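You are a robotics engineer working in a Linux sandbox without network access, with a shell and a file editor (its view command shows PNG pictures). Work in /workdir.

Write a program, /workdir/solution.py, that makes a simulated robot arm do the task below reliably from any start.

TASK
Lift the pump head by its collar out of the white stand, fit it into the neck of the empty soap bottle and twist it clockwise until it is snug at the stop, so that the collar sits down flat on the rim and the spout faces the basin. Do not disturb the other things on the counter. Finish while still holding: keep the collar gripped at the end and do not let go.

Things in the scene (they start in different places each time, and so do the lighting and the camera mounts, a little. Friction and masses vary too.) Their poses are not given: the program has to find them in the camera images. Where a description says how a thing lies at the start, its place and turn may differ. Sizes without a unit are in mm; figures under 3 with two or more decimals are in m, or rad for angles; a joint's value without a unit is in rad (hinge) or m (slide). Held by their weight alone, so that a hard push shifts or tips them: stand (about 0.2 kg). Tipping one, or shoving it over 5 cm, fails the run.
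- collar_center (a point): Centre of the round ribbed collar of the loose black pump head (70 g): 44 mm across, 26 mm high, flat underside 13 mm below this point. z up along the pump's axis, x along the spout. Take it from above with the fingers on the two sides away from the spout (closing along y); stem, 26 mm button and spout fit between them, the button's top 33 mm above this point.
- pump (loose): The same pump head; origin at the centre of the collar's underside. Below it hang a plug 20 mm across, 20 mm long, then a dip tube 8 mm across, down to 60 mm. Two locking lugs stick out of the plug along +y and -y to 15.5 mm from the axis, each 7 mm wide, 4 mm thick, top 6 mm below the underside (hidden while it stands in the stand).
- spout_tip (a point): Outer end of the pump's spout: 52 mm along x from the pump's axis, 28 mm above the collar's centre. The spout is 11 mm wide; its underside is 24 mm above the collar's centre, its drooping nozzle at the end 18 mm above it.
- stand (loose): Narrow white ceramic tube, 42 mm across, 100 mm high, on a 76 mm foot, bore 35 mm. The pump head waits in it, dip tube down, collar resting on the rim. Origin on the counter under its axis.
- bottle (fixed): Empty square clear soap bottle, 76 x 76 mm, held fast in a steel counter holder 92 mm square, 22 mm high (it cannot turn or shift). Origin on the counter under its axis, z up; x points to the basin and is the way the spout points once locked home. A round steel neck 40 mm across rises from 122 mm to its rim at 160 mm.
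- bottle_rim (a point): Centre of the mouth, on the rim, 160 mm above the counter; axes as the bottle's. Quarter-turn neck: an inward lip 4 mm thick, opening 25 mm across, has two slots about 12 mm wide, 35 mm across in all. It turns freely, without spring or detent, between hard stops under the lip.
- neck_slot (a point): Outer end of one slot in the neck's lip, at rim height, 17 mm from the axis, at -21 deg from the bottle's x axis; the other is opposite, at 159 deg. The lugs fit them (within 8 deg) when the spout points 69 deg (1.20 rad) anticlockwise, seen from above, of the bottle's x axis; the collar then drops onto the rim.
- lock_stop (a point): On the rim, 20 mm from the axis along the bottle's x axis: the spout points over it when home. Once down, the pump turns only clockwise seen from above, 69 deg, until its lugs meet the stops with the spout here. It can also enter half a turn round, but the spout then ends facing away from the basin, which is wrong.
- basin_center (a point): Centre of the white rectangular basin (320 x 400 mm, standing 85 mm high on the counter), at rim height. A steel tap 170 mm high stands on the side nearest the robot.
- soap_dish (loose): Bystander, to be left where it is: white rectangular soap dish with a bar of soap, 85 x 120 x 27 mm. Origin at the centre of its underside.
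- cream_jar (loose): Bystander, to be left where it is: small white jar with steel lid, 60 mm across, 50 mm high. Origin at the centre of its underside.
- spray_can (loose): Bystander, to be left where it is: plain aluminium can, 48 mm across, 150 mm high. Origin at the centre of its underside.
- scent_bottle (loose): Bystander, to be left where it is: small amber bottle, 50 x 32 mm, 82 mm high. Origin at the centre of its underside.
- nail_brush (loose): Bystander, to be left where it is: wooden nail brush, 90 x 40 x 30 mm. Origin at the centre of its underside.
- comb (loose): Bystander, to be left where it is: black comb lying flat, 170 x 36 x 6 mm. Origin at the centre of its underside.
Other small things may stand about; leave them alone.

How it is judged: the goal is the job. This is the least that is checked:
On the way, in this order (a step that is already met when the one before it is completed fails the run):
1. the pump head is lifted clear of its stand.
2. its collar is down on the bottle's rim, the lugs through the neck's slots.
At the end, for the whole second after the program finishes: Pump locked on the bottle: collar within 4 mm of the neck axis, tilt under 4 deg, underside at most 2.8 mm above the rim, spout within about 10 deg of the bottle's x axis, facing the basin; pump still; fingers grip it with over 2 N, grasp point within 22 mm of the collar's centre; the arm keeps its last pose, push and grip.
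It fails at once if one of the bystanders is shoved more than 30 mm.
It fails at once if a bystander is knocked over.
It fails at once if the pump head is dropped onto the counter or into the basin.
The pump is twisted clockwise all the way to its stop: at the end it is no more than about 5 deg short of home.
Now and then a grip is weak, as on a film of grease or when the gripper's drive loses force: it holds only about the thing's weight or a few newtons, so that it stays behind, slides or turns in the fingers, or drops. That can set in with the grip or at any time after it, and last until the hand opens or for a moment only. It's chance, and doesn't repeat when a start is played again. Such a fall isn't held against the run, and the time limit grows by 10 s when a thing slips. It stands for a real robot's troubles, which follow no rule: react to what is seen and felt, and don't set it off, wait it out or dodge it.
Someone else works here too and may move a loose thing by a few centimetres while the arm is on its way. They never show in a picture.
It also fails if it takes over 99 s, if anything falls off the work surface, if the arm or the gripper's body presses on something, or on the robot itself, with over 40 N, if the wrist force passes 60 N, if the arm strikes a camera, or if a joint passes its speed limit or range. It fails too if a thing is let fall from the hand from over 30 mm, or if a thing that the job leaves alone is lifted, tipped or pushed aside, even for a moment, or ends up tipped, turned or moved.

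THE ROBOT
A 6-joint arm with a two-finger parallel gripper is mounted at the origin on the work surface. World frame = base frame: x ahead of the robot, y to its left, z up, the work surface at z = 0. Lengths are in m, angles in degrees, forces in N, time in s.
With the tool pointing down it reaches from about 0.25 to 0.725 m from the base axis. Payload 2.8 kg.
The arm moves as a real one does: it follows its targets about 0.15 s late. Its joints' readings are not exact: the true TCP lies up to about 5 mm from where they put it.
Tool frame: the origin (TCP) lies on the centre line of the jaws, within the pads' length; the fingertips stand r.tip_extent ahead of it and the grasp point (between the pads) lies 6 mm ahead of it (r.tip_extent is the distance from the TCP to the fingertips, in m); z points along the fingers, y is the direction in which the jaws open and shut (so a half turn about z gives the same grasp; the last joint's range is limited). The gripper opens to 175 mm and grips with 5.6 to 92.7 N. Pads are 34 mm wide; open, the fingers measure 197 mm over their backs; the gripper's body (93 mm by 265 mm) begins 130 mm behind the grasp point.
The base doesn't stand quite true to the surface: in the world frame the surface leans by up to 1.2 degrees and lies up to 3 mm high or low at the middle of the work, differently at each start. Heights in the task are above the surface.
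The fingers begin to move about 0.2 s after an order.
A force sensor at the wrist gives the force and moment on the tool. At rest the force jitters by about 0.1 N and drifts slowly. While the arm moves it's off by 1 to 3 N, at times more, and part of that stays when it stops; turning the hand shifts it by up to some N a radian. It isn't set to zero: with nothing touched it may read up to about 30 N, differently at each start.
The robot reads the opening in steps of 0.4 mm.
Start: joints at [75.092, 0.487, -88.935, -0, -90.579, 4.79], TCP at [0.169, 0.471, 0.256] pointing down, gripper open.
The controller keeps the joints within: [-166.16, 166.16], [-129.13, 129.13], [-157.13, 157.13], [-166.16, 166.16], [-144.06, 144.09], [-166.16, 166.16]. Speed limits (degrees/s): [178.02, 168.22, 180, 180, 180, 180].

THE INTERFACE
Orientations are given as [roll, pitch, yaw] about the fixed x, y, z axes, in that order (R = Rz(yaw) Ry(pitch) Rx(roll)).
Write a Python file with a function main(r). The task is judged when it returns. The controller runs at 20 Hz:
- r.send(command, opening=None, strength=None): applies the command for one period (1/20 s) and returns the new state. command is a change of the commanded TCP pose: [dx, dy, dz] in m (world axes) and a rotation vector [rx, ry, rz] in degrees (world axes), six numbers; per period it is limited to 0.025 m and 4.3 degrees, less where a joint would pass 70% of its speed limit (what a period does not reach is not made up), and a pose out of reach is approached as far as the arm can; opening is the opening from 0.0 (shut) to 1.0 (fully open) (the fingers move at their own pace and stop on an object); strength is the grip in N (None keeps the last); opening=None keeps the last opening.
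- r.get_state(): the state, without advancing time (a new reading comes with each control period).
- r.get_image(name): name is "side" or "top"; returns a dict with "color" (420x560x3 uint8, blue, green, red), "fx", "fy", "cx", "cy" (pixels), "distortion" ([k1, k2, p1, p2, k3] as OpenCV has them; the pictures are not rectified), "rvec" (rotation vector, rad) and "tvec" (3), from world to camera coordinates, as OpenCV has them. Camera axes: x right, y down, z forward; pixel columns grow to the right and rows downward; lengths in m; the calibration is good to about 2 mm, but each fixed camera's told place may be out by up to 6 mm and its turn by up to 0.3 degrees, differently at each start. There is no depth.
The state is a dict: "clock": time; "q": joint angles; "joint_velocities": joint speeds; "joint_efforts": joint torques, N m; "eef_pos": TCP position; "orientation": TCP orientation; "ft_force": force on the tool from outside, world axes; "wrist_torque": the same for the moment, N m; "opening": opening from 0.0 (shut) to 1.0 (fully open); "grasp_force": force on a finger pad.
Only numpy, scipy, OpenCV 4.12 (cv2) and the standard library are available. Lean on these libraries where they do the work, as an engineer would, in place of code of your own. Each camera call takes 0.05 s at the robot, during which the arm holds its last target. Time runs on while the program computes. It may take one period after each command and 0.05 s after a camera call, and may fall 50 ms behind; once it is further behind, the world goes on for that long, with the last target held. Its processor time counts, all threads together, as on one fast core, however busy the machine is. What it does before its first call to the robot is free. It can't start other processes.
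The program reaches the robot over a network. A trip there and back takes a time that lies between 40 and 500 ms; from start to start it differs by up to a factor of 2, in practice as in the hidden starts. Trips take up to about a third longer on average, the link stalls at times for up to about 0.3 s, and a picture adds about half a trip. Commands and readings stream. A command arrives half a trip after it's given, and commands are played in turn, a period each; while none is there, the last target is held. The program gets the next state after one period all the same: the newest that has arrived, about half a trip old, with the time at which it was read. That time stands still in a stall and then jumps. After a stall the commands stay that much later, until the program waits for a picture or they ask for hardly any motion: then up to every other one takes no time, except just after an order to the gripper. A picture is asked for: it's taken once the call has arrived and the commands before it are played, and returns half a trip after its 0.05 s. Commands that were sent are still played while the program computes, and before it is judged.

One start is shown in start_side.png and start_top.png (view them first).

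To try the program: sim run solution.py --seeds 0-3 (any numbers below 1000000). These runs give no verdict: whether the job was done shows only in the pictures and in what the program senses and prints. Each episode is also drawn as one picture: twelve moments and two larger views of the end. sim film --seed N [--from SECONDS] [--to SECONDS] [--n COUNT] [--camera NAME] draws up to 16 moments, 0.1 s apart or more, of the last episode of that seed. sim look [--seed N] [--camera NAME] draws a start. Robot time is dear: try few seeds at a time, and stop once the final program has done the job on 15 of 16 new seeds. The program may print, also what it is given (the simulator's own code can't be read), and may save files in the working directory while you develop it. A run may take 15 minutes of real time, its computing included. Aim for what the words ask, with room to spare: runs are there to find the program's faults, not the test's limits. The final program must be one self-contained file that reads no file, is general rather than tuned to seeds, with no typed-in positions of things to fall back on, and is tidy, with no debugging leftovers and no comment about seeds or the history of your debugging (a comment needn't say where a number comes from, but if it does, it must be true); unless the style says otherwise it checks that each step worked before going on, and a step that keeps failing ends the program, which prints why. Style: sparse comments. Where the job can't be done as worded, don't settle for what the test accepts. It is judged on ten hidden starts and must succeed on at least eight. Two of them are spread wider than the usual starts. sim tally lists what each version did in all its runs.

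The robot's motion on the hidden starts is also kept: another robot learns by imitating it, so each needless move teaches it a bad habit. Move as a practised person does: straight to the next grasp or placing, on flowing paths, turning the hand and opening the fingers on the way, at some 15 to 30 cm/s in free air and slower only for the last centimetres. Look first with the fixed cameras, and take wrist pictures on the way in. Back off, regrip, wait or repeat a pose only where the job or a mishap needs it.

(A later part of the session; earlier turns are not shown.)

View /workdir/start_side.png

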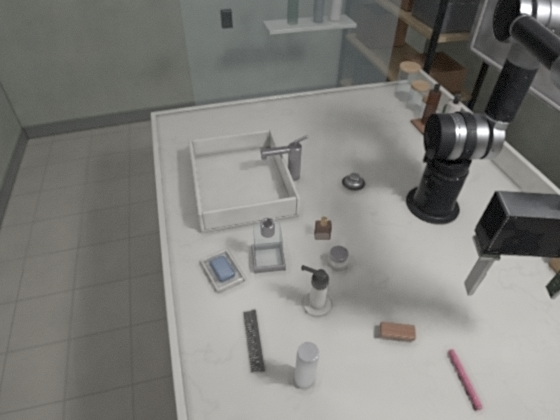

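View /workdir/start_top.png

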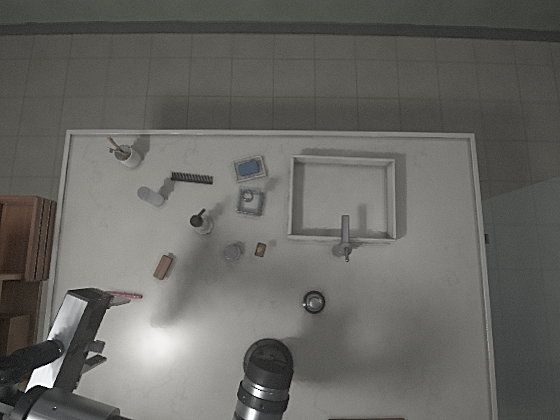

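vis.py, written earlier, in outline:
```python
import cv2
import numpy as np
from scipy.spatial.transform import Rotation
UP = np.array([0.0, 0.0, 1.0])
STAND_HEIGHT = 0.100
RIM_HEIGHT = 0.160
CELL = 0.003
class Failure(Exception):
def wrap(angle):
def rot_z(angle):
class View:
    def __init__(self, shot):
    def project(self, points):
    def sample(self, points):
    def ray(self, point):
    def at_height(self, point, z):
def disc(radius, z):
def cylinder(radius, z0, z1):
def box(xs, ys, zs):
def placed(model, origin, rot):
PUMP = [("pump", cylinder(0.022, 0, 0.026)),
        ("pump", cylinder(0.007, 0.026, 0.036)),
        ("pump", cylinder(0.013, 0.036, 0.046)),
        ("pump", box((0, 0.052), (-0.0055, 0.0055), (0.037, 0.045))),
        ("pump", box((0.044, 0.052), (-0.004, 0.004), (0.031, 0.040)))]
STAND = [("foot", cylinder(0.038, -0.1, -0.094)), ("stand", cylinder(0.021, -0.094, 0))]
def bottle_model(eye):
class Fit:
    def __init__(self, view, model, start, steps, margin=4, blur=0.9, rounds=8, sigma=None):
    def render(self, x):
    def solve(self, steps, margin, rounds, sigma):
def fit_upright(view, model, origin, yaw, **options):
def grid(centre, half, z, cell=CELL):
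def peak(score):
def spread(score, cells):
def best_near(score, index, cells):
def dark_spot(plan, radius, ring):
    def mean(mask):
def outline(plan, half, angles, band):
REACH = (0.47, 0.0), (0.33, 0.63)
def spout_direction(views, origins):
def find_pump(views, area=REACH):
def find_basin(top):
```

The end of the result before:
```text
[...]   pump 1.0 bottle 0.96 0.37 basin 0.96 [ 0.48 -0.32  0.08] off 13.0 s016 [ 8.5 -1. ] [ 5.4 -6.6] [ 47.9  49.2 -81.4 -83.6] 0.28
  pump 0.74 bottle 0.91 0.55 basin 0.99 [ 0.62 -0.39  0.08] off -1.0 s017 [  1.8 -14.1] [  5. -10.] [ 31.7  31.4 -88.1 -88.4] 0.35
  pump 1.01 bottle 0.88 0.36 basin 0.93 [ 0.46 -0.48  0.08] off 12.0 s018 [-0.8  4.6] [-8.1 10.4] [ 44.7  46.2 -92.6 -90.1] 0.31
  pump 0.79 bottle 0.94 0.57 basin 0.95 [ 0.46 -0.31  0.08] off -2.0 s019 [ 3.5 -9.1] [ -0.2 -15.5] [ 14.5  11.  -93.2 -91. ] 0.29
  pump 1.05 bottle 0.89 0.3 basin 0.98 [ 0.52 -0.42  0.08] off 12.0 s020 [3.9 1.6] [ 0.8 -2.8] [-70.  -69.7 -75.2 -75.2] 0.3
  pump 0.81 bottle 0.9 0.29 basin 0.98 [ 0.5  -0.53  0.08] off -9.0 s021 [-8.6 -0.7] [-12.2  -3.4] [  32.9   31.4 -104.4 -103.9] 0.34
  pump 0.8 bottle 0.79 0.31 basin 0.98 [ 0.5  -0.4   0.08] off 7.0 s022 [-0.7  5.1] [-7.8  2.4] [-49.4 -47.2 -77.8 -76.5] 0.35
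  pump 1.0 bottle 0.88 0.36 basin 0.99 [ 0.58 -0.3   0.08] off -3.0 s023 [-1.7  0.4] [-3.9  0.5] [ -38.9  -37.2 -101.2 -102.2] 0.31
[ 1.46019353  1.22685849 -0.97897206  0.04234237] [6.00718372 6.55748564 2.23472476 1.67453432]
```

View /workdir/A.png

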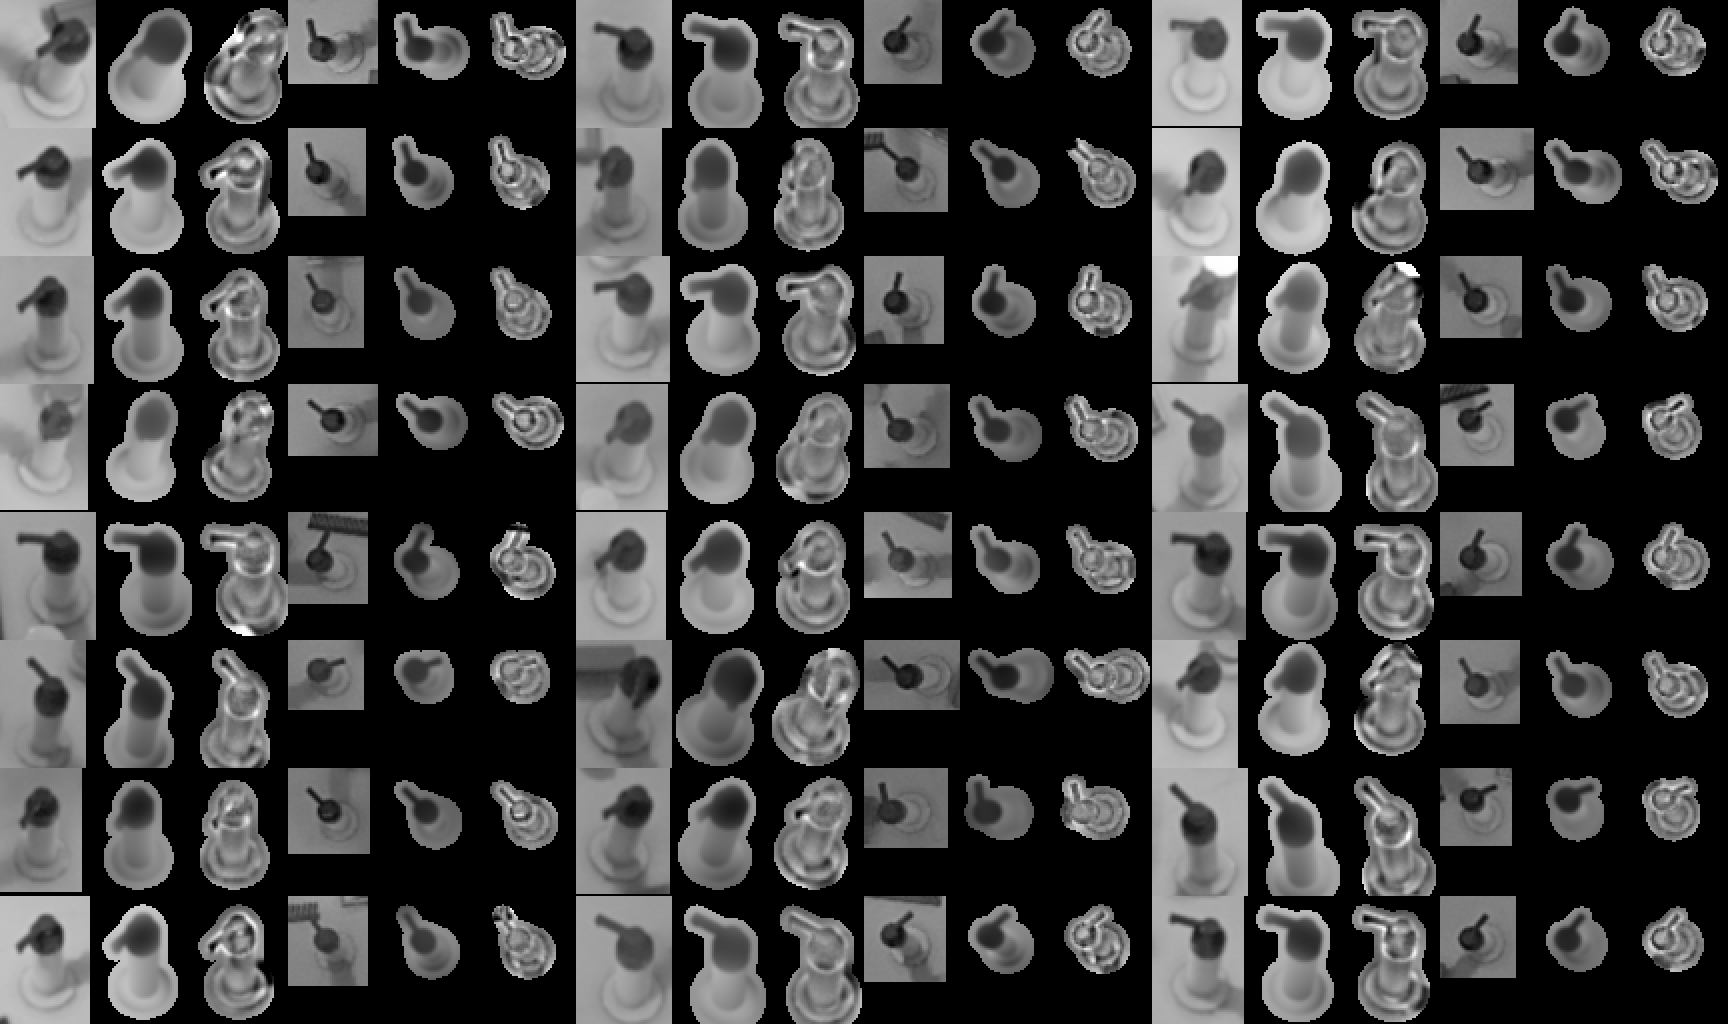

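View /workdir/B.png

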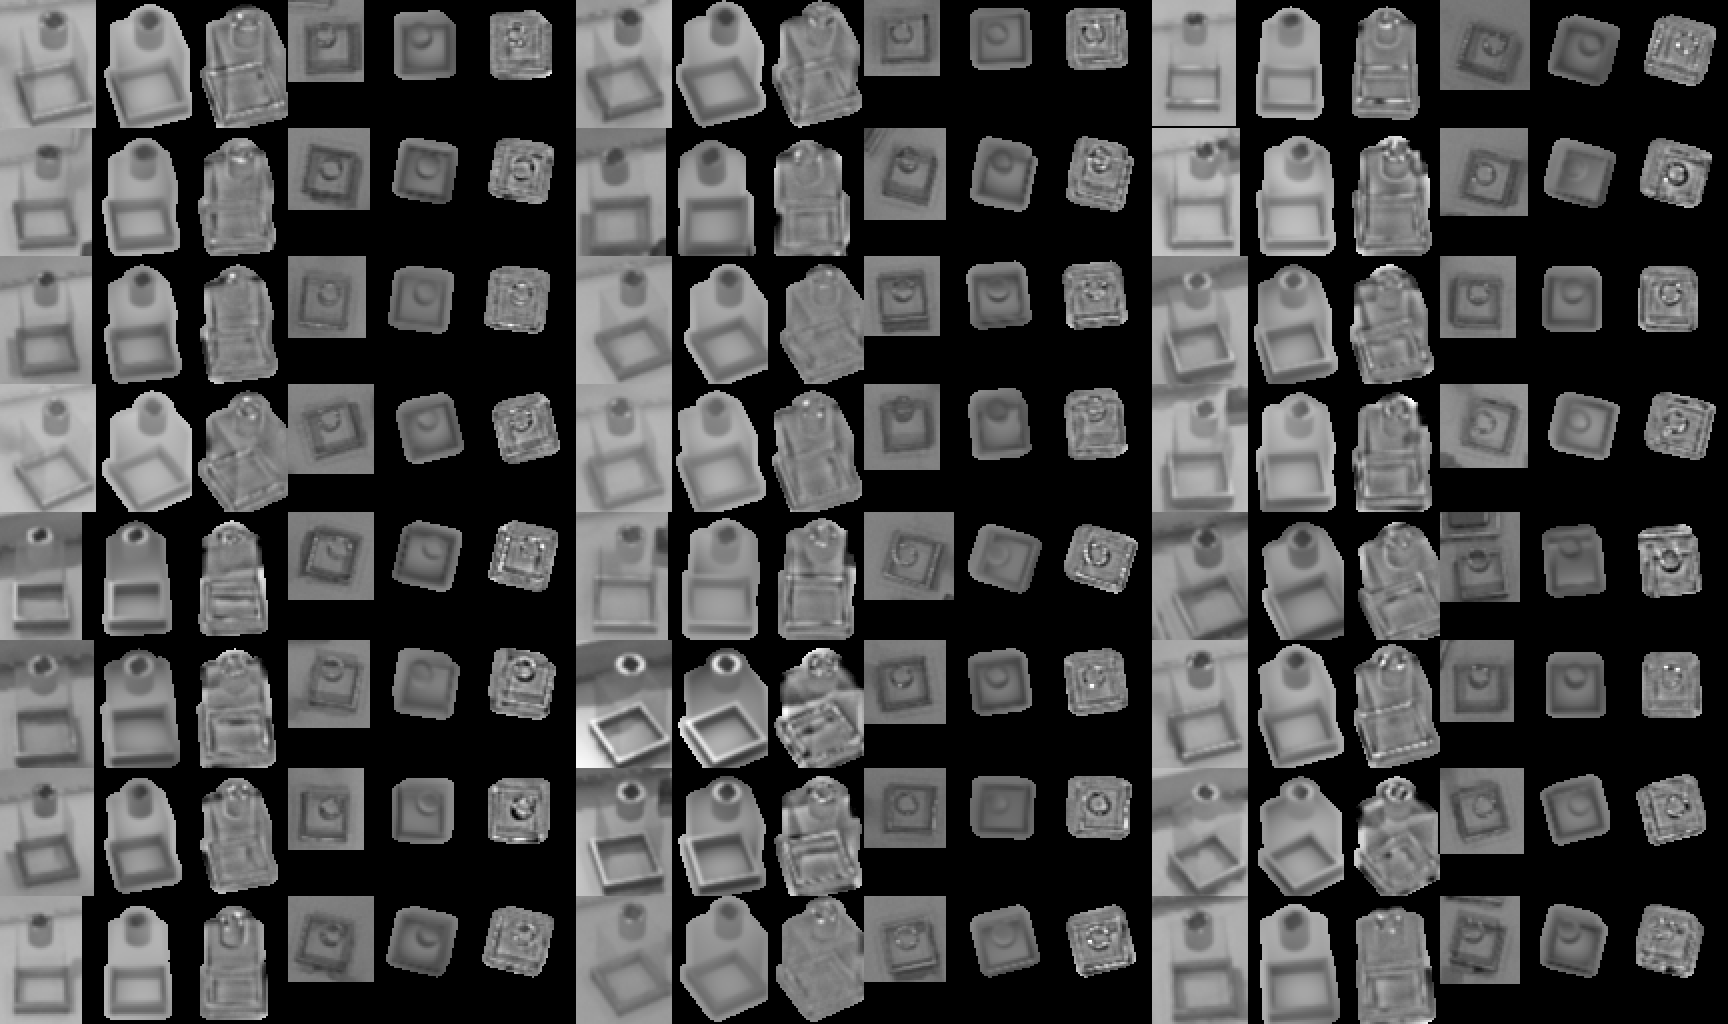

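```bash
cd /workdir; cat > t2.py <<'E'
from vis import *
import pickle,glob
F=sorted(glob.glob('data/s*.pkl'))
R=[];res={}
for f in F:
    d=pickle.load(open(f,'rb'));V=[View(d[n]) for n in('side','top')]
    p=find_pump(V);b=find_bottle(*V)
    for bl in(.5,.6,.7,.8,.9,1,1.1):
        res.setdefault(bl,[]).append([fit_upright(v,STAND+PUMP,x.origin,x.yaw,blur=bl).noise for v,x in zip(V,p)])
    u=V[1].project(b[1].origin-.08*UP)
    c=cv2.getRectSubPix(d['top']['color'],(41,41),tuple(u.round())).astype(float);c=(c-np.median(c))*3+150
    R.append(cv2.resize(np.clip(c,0,255).astype(np.uint8),None,fx=8,fy=8,interpolation=cv2.INTER_NEAREST))
print()
for k in res:print(k,np.mean(res[k],0))
cv2.imwrite('B.png',np.vstack([np.hstack(R[i:i+6]) for i in range(0,24,6)]))
E
OPENBLAS_NUM_THREADS=1 python3 t2.py | tail -7
```

View /workdir/B.png

```text
0.5 [8.9976394 9.6851761]
0.6 [8.95736867 9.83809848]
0.7 [ 8.98383885 10.05647988]
0.8 [ 9.04548727 10.31127711]
0.9 [ 9.13619819 10.56579297]
1 [ 9.26507157 10.8348883 ]
1.1 [ 9.39016824 11.13745878]
```

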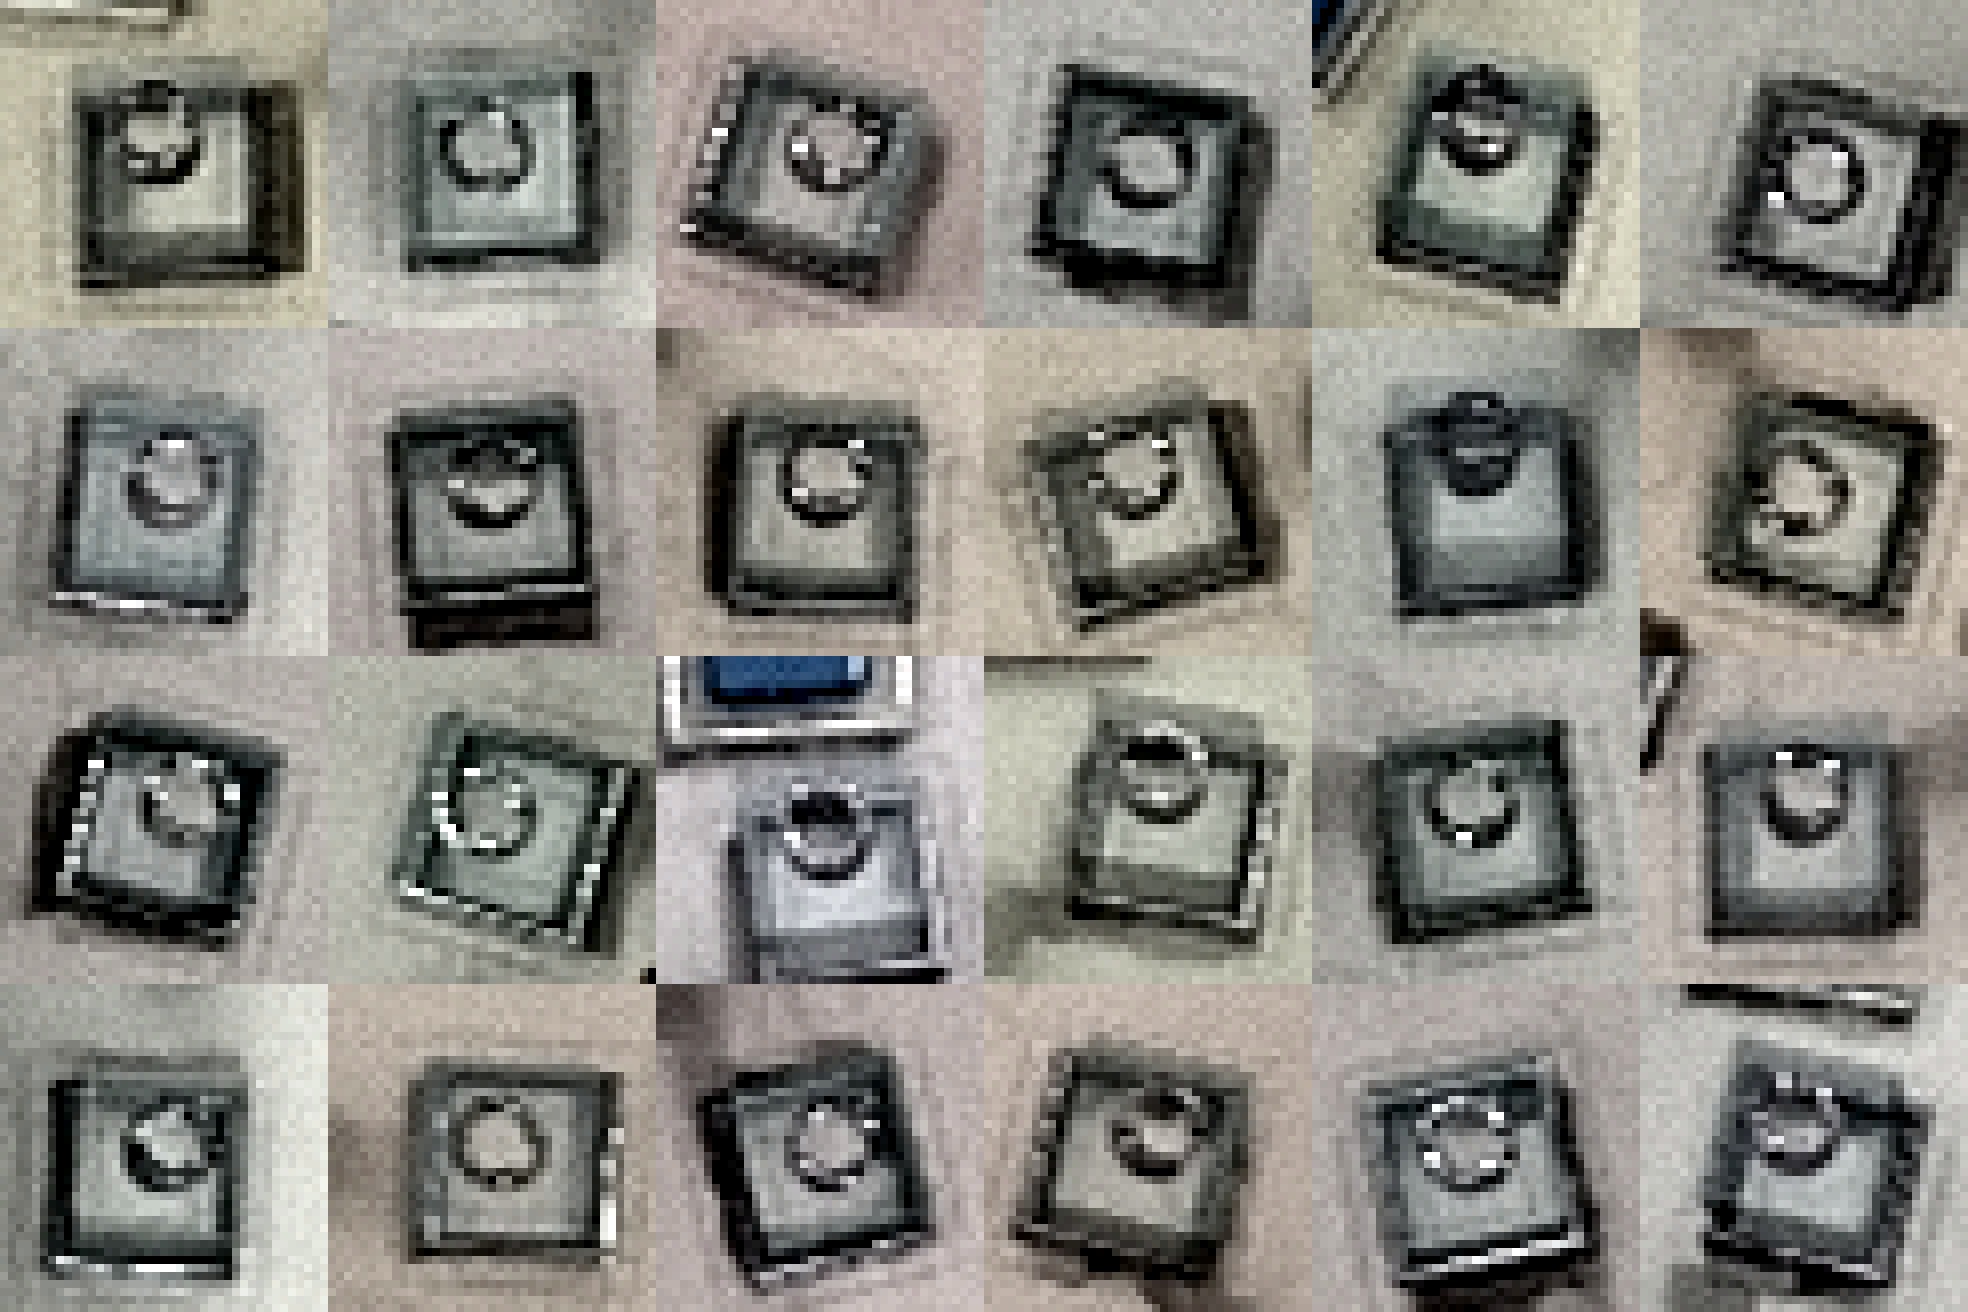

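```bash
cd /workdir; mkdir -p runs; sed -i 's/blur=0.9/blur=0.6/' vis.py; cat > exp1_body.py <<'E'

import pickle
def main(r):
    L=[];S=[]
    s=r.get_state();pos=s['eef_pos'].copy();yaw=np.radians(s['orientation'][2]);cur=np.r_[pos,yaw]
    def step(t,**k):
        nonlocal cur,s
        d=t-cur;s=r.send([*d[:3],0,0,np.degrees(d[3])],**k);cur=np.array(t);L.append((cur.copy(),s));return s
    def move(t,v=.2,**k):
        a=cur.copy();t=np.array(t);T=max(1.6*np.linalg.norm((t-a)[:3])/v,1.6*abs(t[3]-a[3])/1.2,.3);n=int(T*20)+1
        for i in range(1,n+1):
            u=i/n;step(a+(t-a)*(3*u*u-2*u**3),**(k if i==1 else {}))
    def hold(n,**k):
        for i in range(n):step(cur,**(k if i==0 else {}))
    def shot(tag,names=('side','top')):
        d={n:r.get_image(n) for n in names};S.append((tag,d,r.get_state()));return d
    d=shot('start');V=[View(d[n]) for n in('side','top')]
    p=find_pump(V);b=find_bottle(*V)
    P=(p[0].origin+p[1].origin)/2;py=(p[0].yaw+p[1].yaw)/2;B=P+b[0].origin-p[0].origin;by=b[0].yaw+1.2
    print(P,B,py,by)
    try:
        move([*P[:2],.185,py],opening=.55);hold(4);d=shot('hover')
        f=fit_upright(View(d['side']),STAND+PUMP,p[0].origin,py);print('moved',f.origin-p[0].origin)
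        move([*P[:2],.121,py]);hold(4);shot('around')
        hold(25,opening=0,strength=40);shot('gripped')
        move([*P[:2],.265,py]);hold(3);shot('lifted')
        move([*B[:2],.265,by]);hold(4);shot('above')
        move([*B[:2],.218,by],.05);hold(4);shot('tube')
        c=cur.copy()
        for a in(0,np.pi):
            hold(6);f0=s['ft_force'].copy();dv=np.array([np.cos(by+a),np.sin(by+a),0,0])
            for i in range(50):
                step(cur+dv*.0004)
                if np.linalg.norm(s['ft_force']-f0)>4:break
            hold(8);print('probe',a,(cur-c)*1e3,s['ft_force']-f0);move(c)
        hold(6);f0=s['ft_force'].copy()
        for i in range(100):
            step(cur-[0,0,.0005,0])
            if np.linalg.norm(s['ft_force']-f0)>6:break
        hold(10);print('down',cur,s['ft_force']-f0);shot('contact')
    finally:
        pickle.dump((L,S),open('runs/e%.4f.pkl'%d['side']['tvec'][0],'wb'))
E
cat vis.py exp1_body.py > exp1.py; sim run exp1.py --seeds 1-1; sim run exp1.py --seeds 3-3; ls -t runs pics
```

```text
seed 1: ran (32.97 s, 0.47 s of it while the program computed)
  peaks (forces smoothed over 0.04 s; joint_speed as a share of its limit): {'wrist_N': 42.85, 'joint_speed': 0.15}
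  printed:
      pump 1.09 bottle 0.87 0.36 basin 0.99 [ 0.5  -0.31  0.08] off -7.0 [0.54419785 0.28835808 0.1       ] [0.46106051 0.04630973 0.16      ] -0.6413354277415687 -0.3467985921648691
    moved [ 0.00232912 -0.00087114  0.        ]
    probe 0 [14.29507792 -5.16630885  0.          0.        ] [-8.83507166 -0.06996974  2.26649993]
    probe 3.141592653589793 [-0.75237252  0.27191099  0.          0.        ] [ 8.38141013 -0.20959121 -1.74202902]
    down [ 0.46106051  0.04630973  0.1935     -0.34679859] [-1.67988035 -1.06506234 37.70871858]
seed 1 drawn, picture: /workdir/pics/film_27_1.png
1 run
seed 3: ran (34.66 s, 0.38 s of it while the program computed)
  peaks (forces smoothed over 0.04 s; joint_speed as a share of its limit): {'wrist_N': 57.46, 'joint_speed': 0.12}
  printed:
      pump 1.0 bottle 0.92 0.3 basin 0.99 [ 0.48 -0.43  0.08] off -16.0 [0.53816769 0.22635591 0.1       ] [ 0.43907682 -0.06453301  0.16      ] 0.31485749538538127 -0.5170781300429121
    moved [3.18677166e-04 3.99297518e-05 0.00000000e+00]
    probe 0 [17.38534585 -9.88684731  0.          0.        ] [-0.53681947  0.29906475 -0.02552859]
    probe 3.141592653589793 [-17.38534585   9.88684731   0.           0.        ] [-0.15762144  0.29971366 -0.20117443]
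    down [ 0.43907682 -0.06453301  0.1845     -0.51707813] [-9.24406563  4.54252349 47.79465875]
seed 3 drawn, picture: /workdir/pics/film_28_3.png
1 run
pics:
film_28_3.png
film_27_1.png
look_3.png
look_1.png

runs:
e0.5215.pkl
e0.5257.pkl
```

```bash
cd /workdir; cat > t3.py <<'E'
from vis import *
import pickle,glob
np.set_printoptions(precision=2,suppress=True,linewidth=200)
for k,f in enumerate(['runs/e0.5257.pkl','runs/e0.5215.pkl']):
    L,S=pickle.load(open(f,'rb'));rows=[]
    for n in('side','top'):
        row=[]
        for tag,d,s in S[1:]:
            v=View(d[n]);u=v.project(s['eef_pos'])
            row.append(cv2.resize(cv2.getRectSubPix(d[n]['color'],(71,121),tuple(u.round())),None,fx=4,fy=4,interpolation=cv2.INTER_CUBIC))
        rows.append(np.hstack(row))
    cv2.imwrite(f'z{k}.png',np.vstack(rows))
    if k==0:
      for c,s in L[::1]:
        if s['clock']>21 or 8.5<s['clock']<12:print('%.2f'%s['clock'],c[:3]*1e3,s['eef_pos']*1e3,s['ft_force'],s['wrist_torque']*100,'%.1f %.1f'%(s['opening']*175,s['grasp_force']))
E
python3 t3.py | awk 'NR%2'
```

View /workdir/z0.png

View /workdir/z1.png

View /workdir/pics/film_28_3.png

```text
9.47 [544.2  288.36 121.  ] [544.27 288.62 121.4 ] [-0.1  -7.59 -3.47] [ 0.11  1.62 -7.13] 96.1 0.0
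9.57 [544.2  288.36 121.  ] [544.27 288.63 121.41] [-0.12 -7.69 -3.47] [-0.2   5.52 -7.47] 96.1 0.0
9.67 [544.2  288.36 121.  ] [544.28 288.62 121.42] [-0.15 -7.57 -3.52] [-0.83  3.05 -7.22] 96.1 0.0
9.76 [544.2  288.36 121.  ] [544.26 288.63 121.4 ] [-0.21 -7.64 -3.47] [ 0.15  2.87 -8.71] 96.1 0.0
9.88 [544.2  288.36 121.  ] [544.27 288.63 121.41] [-0.15 -7.54 -3.42] [-1.75  2.49 -7.73] 96.1 0.0
9.95 [544.2  288.36 121.  ] [544.28 288.61 121.42] [-0.23 -7.61 -3.47] [-0.76  2.47 -7.6 ] 96.1 0.0
10.04 [544.2  288.36 121.  ] [544.27 288.61 121.4 ] [-0.12 -7.71 -3.48] [-1.35  3.95 -8.04] 96.1 0.0
10.18 [544.2  288.36 121.  ] [544.29 288.6  121.42] [-0.16 -7.6  -3.49] [ 0.33  3.63 -6.69] 96.1 0.0
10.28 [544.2  288.36 121.  ] [544.27 288.63 121.42] [-0.15 -7.61 -3.65] [-0.61  3.55 -6.43] 78.8 0.0
10.38 [544.2  288.36 121.  ] [544.27 288.63 121.42] [-0.14 -7.56 -3.57] [ 0.44  3.36 -6.76] 54.5 0.0
10.47 [544.2  288.36 121.  ] [544.35 288.59 121.41] [-0.25 -7.64 -3.94] [-1.01  7.23 -8.63] 43.4 40.0
10.57 [544.2  288.36 121.  ] [544.35 288.6  121.4 ] [-0.23 -7.56 -4.1 ] [-0.73  4.52 -7.02] 43.4 40.0
10.67 [544.2  288.36 121.  ] [544.36 288.59 121.41] [-0.09 -7.46 -3.95] [-1.05  2.98 -8.67] 43.4 40.0
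22.59 [461.06  46.31 218.  ] [461.19  46.56 218.61] [ 0.09 -7.77 -3.91] [ -2.84   4.15 -10.25] 43.4 40.0
22.68 [461.06  46.31 218.  ] [461.19  46.56 218.62] [ 0.12 -7.82 -3.94] [-0.65  5.77 -9.25] 43.4 40.0
22.74 [461.06  46.31 218.  ] [461.18  46.56 218.61] [ 0.09 -7.87 -4.01] [ -1.05   5.83 -10.29] 43.4 40.0
22.91 [461.81  46.04 218.  ] [461.18  46.56 218.6 ] [ 0.1  -7.75 -3.98] [ -1.44   4.7  -10.13] 43.4 40.0
22.99 [462.57  45.77 218.  ] [461.2   46.57 218.61] [ 0.11 -7.77 -4.01] [ -1.54   4.25 -10.81] 43.4 40.0
23.11 [463.32  45.49 218.  ] [461.21  46.57 218.63] [ 0.13 -7.73 -3.94] [ -1.95   6.03 -10.36] 43.4 40.0
23.21 [464.07  45.22 218.  ] [461.19  46.58 218.61] [ 0.1  -7.73 -3.99] [ -1.43   5.26 -10.71] 43.4 40.0
23.28 [464.82  44.95 218.  ] [461.2   46.56 218.63] [-0.01 -7.68 -3.95] [ -3.4    5.14 -10.46] 43.4 40.0
23.40 [465.57  44.68 218.  ] [461.18  46.57 218.59] [ 0.13 -7.81 -4.01] [-2.18  5.25 -9.78] 43.4 40.0
23.51 [466.33  44.41 218.  ] [461.15  46.53 218.27] [ 0.15 -7.72 -3.95] [ -1.71   5.72 -10.35] 43.4 40.0
23.61 [467.08  44.13 218.  ] [461.05  46.11 217.4 ] [ 0.08 -7.76 -3.97] [-3.24  4.18 -9.91] 43.4 40.0
23.68 [467.83  43.86 218.  ] [461.24  45.85 217.  ] [-0.09 -7.87 -4.32] [ -2.49   5.7  -11.38] 43.4 40.0
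23.79 [468.58  43.59 218.  ] [462.77  45.62 217.58] [ 0.21 -8.   -4.04] [-3.    4.12 -9.92] 43.4 40.0
23.88 [469.34  43.32 218.  ] [463.72  45.42 218.01] [ 0.15 -7.75 -4.11] [ -2.63   4.96 -10.34] 43.4 40.0
23.98 [470.09  43.05 218.  ] [464.74  45.16 218.31] [ 0.2  -7.45 -4.11] [-2.72  4.36 -9.45] 43.4 40.0
24.11 [470.84  42.77 218.  ] [465.8   44.85 218.47] [-0.07 -7.83 -4.29] [ -2.02   5.   -10.19] 43.4 40.0
24.20 [471.59  42.5  218.  ] [466.54  44.61 218.52] [-0.08 -7.81 -3.97] [ -1.51   5.54 -10.15] 43.4 40.0
24.30 [472.35  42.23 218.  ] [467.31  44.35 218.56] [ 0.13 -7.88 -4.02] [ -1.32   4.96 -10.48] 43.4 40.0
24.40 [473.1   41.96 218.  ] [468.09  44.05 218.59] [-0.   -7.74 -4.35] [ -1.92   5.34 -10.7 ] 43.4 40.0
24.48 [473.85  41.69 218.  ] [468.71  43.84 218.59] [ 0.16 -7.69 -4.34] [-1.16  6.02 -9.69] 43.4 40.0
24.60 [474.6   41.42 218.  ] [469.44  43.52 218.52] [-2.38 -7.69 -3.7 ] [-0.12 80.81 -9.34] 43.4 40.0
24.68 [475.36  41.14 218.  ] [469.93  43.28 218.44] [-4.07 -7.62 -3.07] [ -1.79 139.06 -10.16] 43.4 40.0
24.78 [475.36  41.14 218.  ] [470.5   43.01 218.33] [-6.46 -7.52 -2.59] [ -0.58 216.44 -12.05] 43.4 40.0
24.91 [475.36  41.14 218.  ] [471.12  42.63 218.2 ] [-8.71 -7.68 -1.93] [  4.21 287.54 -12.32] 43.4 40.0
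25.01 [475.36  41.14 218.  ] [471.67  42.3  218.15] [-8.13 -8.38 -2.06] [-13.4  282.65 -10.11] 43.4 40.0
25.07 [475.36  41.14 218.  ] [472.11  42.11 218.12] [-8.74 -7.94 -1.75] [ -5.04 290.57 -10.03] 43.4 40.0
25.15 [472.52  42.17 218.  ] [472.64  41.91 218.1 ] [-9.43 -7.42 -1.84] [  0.31 304.2  -11.53] 43.4 40.0
25.30 [466.69  44.28 218.  ] [473.74  41.49 218.1 ] [-8.7  -7.56 -1.9 ] [  1.72 289.54 -10.19] 43.4 40.0
25.37 [461.85  46.02 218.  ] [474.08  41.35 218.07] [-8.48 -7.69 -1.96] [ -1.43 279.33 -10.56] 43.4 40.0
25.43 [461.06  46.31 218.  ] [474.26  41.29 218.05] [-8.26 -7.95 -1.97] [ -6.48 275.6  -10.56] 43.4 40.0
25.59 [461.06  46.31 218.  ] [474.33  41.28 218.07] [-8.71 -7.65 -2.25] [ -2.2  285.56 -12.29] 43.4 40.0
25.70 [461.06  46.31 218.  ] [474.34  41.26 218.07] [-8.63 -7.72 -2.28] [ -1.14 285.   -10.83] 43.4 40.0
25.80 [460.68  46.45 218.  ] [473.83  41.17 218.04] [-4.93 -7.76 -2.73] [  2.81 176.56 -10.24] 43.4 40.0
25.90 [460.31  46.58 218.  ] [470.57  42.07 218.07] [ 1.04 -7.75 -4.55] [ -4.26  -2.54 -11.01] 43.4 40.0
25.98 [460.31  46.58 218.  ] [466.3   43.87 218.43] [-0.46 -7.72 -4.31] [ -2.27  10.39 -11.05] 43.4 40.0
26.10 [460.31  46.58 218.  ] [463.14  45.78 219.23] [ 0.06 -7.72 -4.1 ] [ -0.99  10.04 -11.49] 43.4 40.0
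26.21 [460.31  46.58 218.  ] [462.44  46.4  219.08] [ 0.33 -7.66 -4.36] [-0.82  4.83 -9.38] 43.4 40.0
26.26 [460.35  46.57 218.  ] [462.27  46.48 218.93] [ 0.29 -7.81 -4.44] [ -1.84   5.04 -10.15] 43.4 40.0
26.37 [460.6   46.47 218.  ] [462.02  46.56 218.63] [ 0.28 -7.85 -4.27] [ -3.38   4.8  -10.7 ] 43.4 40.0
26.51 [460.91  46.36 218.  ] [461.37  46.83 218.4 ] [ 0.03 -7.83 -4.43] [ -2.04   6.55 -10.42] 43.4 40.0
26.59 [461.06  46.31 218.  ] [461.22  46.93 218.54] [ 0.32 -7.73 -4.36] [ -1.46   3.43 -10.76] 43.4 40.0
26.69 [461.06  46.31 218.  ] [460.86  46.91 218.61] [ 0.05 -7.99 -4.06] [ -1.49   5.69 -10.2 ] 43.4 40.0
26.79 [461.06  46.31 218.  ] [460.7   46.89 218.61] [ 0.21 -7.94 -4.16] [ -0.71   6.36 -10.9 ] 43.4 40.0
26.80 [461.06  46.31 218.  ] [460.68  46.89 218.58] [ 0.1  -8.08 -4.11] [ -1.5    5.51 -11.09] 43.4 40.0
26.99 [461.06  46.31 217.  ] [460.56  46.86 218.59] [ 0.28 -7.87 -4.23] [ -0.95   4.53 -10.53] 43.4 40.0
27.06 [461.06  46.31 216.  ] [460.56  46.87 218.62] [ 0.24 -7.87 -4.19] [ -1.48   5.12 -11.09] 43.4 40.0
27.18 [461.06  46.31 215.  ] [460.55  46.87 218.6 ] [ 0.2  -8.01 -4.24] [ -2.27   6.01 -10.33] 43.4 40.0
27.27 [461.06  46.31 214.  ] [460.54  46.85 218.61] [ 0.22 -7.98 -4.27] [ -2.12   5.29 -10.35] 43.4 40.0
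27.38 [461.06  46.31 213.  ] [460.54  46.85 218.61] [ 0.29 -7.95 -4.24] [ -1.28   4.72 -10.32] 43.4 40.0
27.50 [461.06  46.31 212.  ] [460.55  46.86 218.57] [ 0.17 -7.99 -4.05] [ -1.52   4.7  -10.7 ] 43.4 40.0
27.61 [461.06  46.31 211.  ] [460.5   46.86 218.17] [ 0.31 -7.85 -4.08] [-3.16  4.83 -9.08] 43.4 40.0
27.68 [461.06  46.31 210.  ] [460.45  46.86 217.9 ] [ 0.15 -8.02 -4.03] [ -2.76   4.35 -10.43] 43.4 40.0
27.76 [461.06  46.31 209.  ] [460.78  46.91 217.71] [-0.1  -8.01 -4.01] [ -2.13   5.65 -10.99] 43.4 40.0
27.89 [461.06  46.31 208.  ] [461.37  47.03 216.24] [ 0.22 -7.71 -4.23] [ -0.84   4.89 -10.71] 43.4 40.0
27.98 [461.06  46.31 207.  ] [461.2   46.99 214.81] [ 0.21 -7.86 -4.28] [ -1.81   4.61 -10.77] 43.4 40.0
28.10 [461.06  46.31 206.  ] [461.12  46.97 213.41] [ 0.43 -7.74 -4.  ] [ -1.43   4.91 -10.41] 43.4 40.0
28.18 [461.06  46.31 205.  ] [461.15  46.98 212.53] [ 0.15 -7.79 -4.1 ] [-3.64  4.78 -8.56] 43.4 40.0
28.29 [461.06  46.31 204.  ] [461.12  46.95 211.47] [ 0.37 -8.1  -4.11] [-3.74  5.27 -9.24] 43.4 40.0
28.40 [461.06  46.31 203.  ] [461.17  46.77 210.47] [ 0.33 -8.06 -4.15] [ -2.71   4.24 -10.32] 43.4 40.0
28.51 [461.06  46.31 202.  ] [461.19  46.66 209.38] [ 0.43 -7.98 -3.86] [ -1.86   4.79 -11.02] 43.4 40.0
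28.57 [461.06  46.31 201.  ] [461.19  46.63 208.8 ] [ 0.07 -8.09 -4.19] [ -2.76   3.7  -10.06] 43.4 40.0
28.71 [461.06  46.31 200.  ] [461.19  46.57 207.34] [ 0.03 -7.91 -4.25] [ -2.83   4.31 -10.61] 43.4 40.0
28.81 [461.06  46.31 199.  ] [461.17  46.58 206.34] [ 0.38 -7.88 -4.08] [ -2.41   5.32 -10.24] 43.4 40.0
28.90 [461.06  46.31 198.  ] [461.18  46.58 205.42] [ 0.2  -7.76 -4.13] [ -1.89   3.5  -10.77] 43.4 40.0
29.00 [461.06  46.31 197.  ] [461.19  46.57 204.41] [ 0.39 -7.64 -3.97] [-2.15  4.81 -9.73] 43.4 40.0
29.11 [461.06  46.31 196.  ] [461.2   46.59 203.36] [ 0.36 -7.66 -4.29] [-1.6   4.42 -9.74] 43.4 40.0
29.19 [461.06  46.31 195.  ] [461.18  46.59 202.5 ] [ 0.1  -7.66 -4.19] [ -2.4    5.13 -10.4 ] 43.4 40.0
29.27 [461.06  46.31 194.  ] [461.2   46.57 201.79] [-0.03 -7.95 -1.64] [-3.76  3.37 -9.64] 43.4 40.0
29.40 [461.06  46.31 193.5 ] [461.48  46.54 201.42] [ -1.31 -10.4    9.94] [-78.58  46.3   -8.27] 43.4 40.0
29.51 [461.06  46.31 193.5 ] [461.75  46.47 201.19] [ -2.22 -10.98  18.38] [-86.51  77.94  -8.94] 43.4 40.0
29.60 [461.06  46.31 193.5 ] [461.96  46.41 200.98] [ -2.87 -12.13  25.64] [-114.52  106.05   -6.23] 43.4 40.0
29.68 [461.06  46.31 193.5 ] [462.15  46.35 200.83] [ -3.6  -12.32  30.94] [-115.8   129.56   -6.59] 43.4 40.0
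29.77 [461.06  46.31 193.5 ] [462.96  46.48 200.44] [ -2.13 -10.55  32.4 ] [-59.78  77.33  -8.87] 43.4 40.0
```

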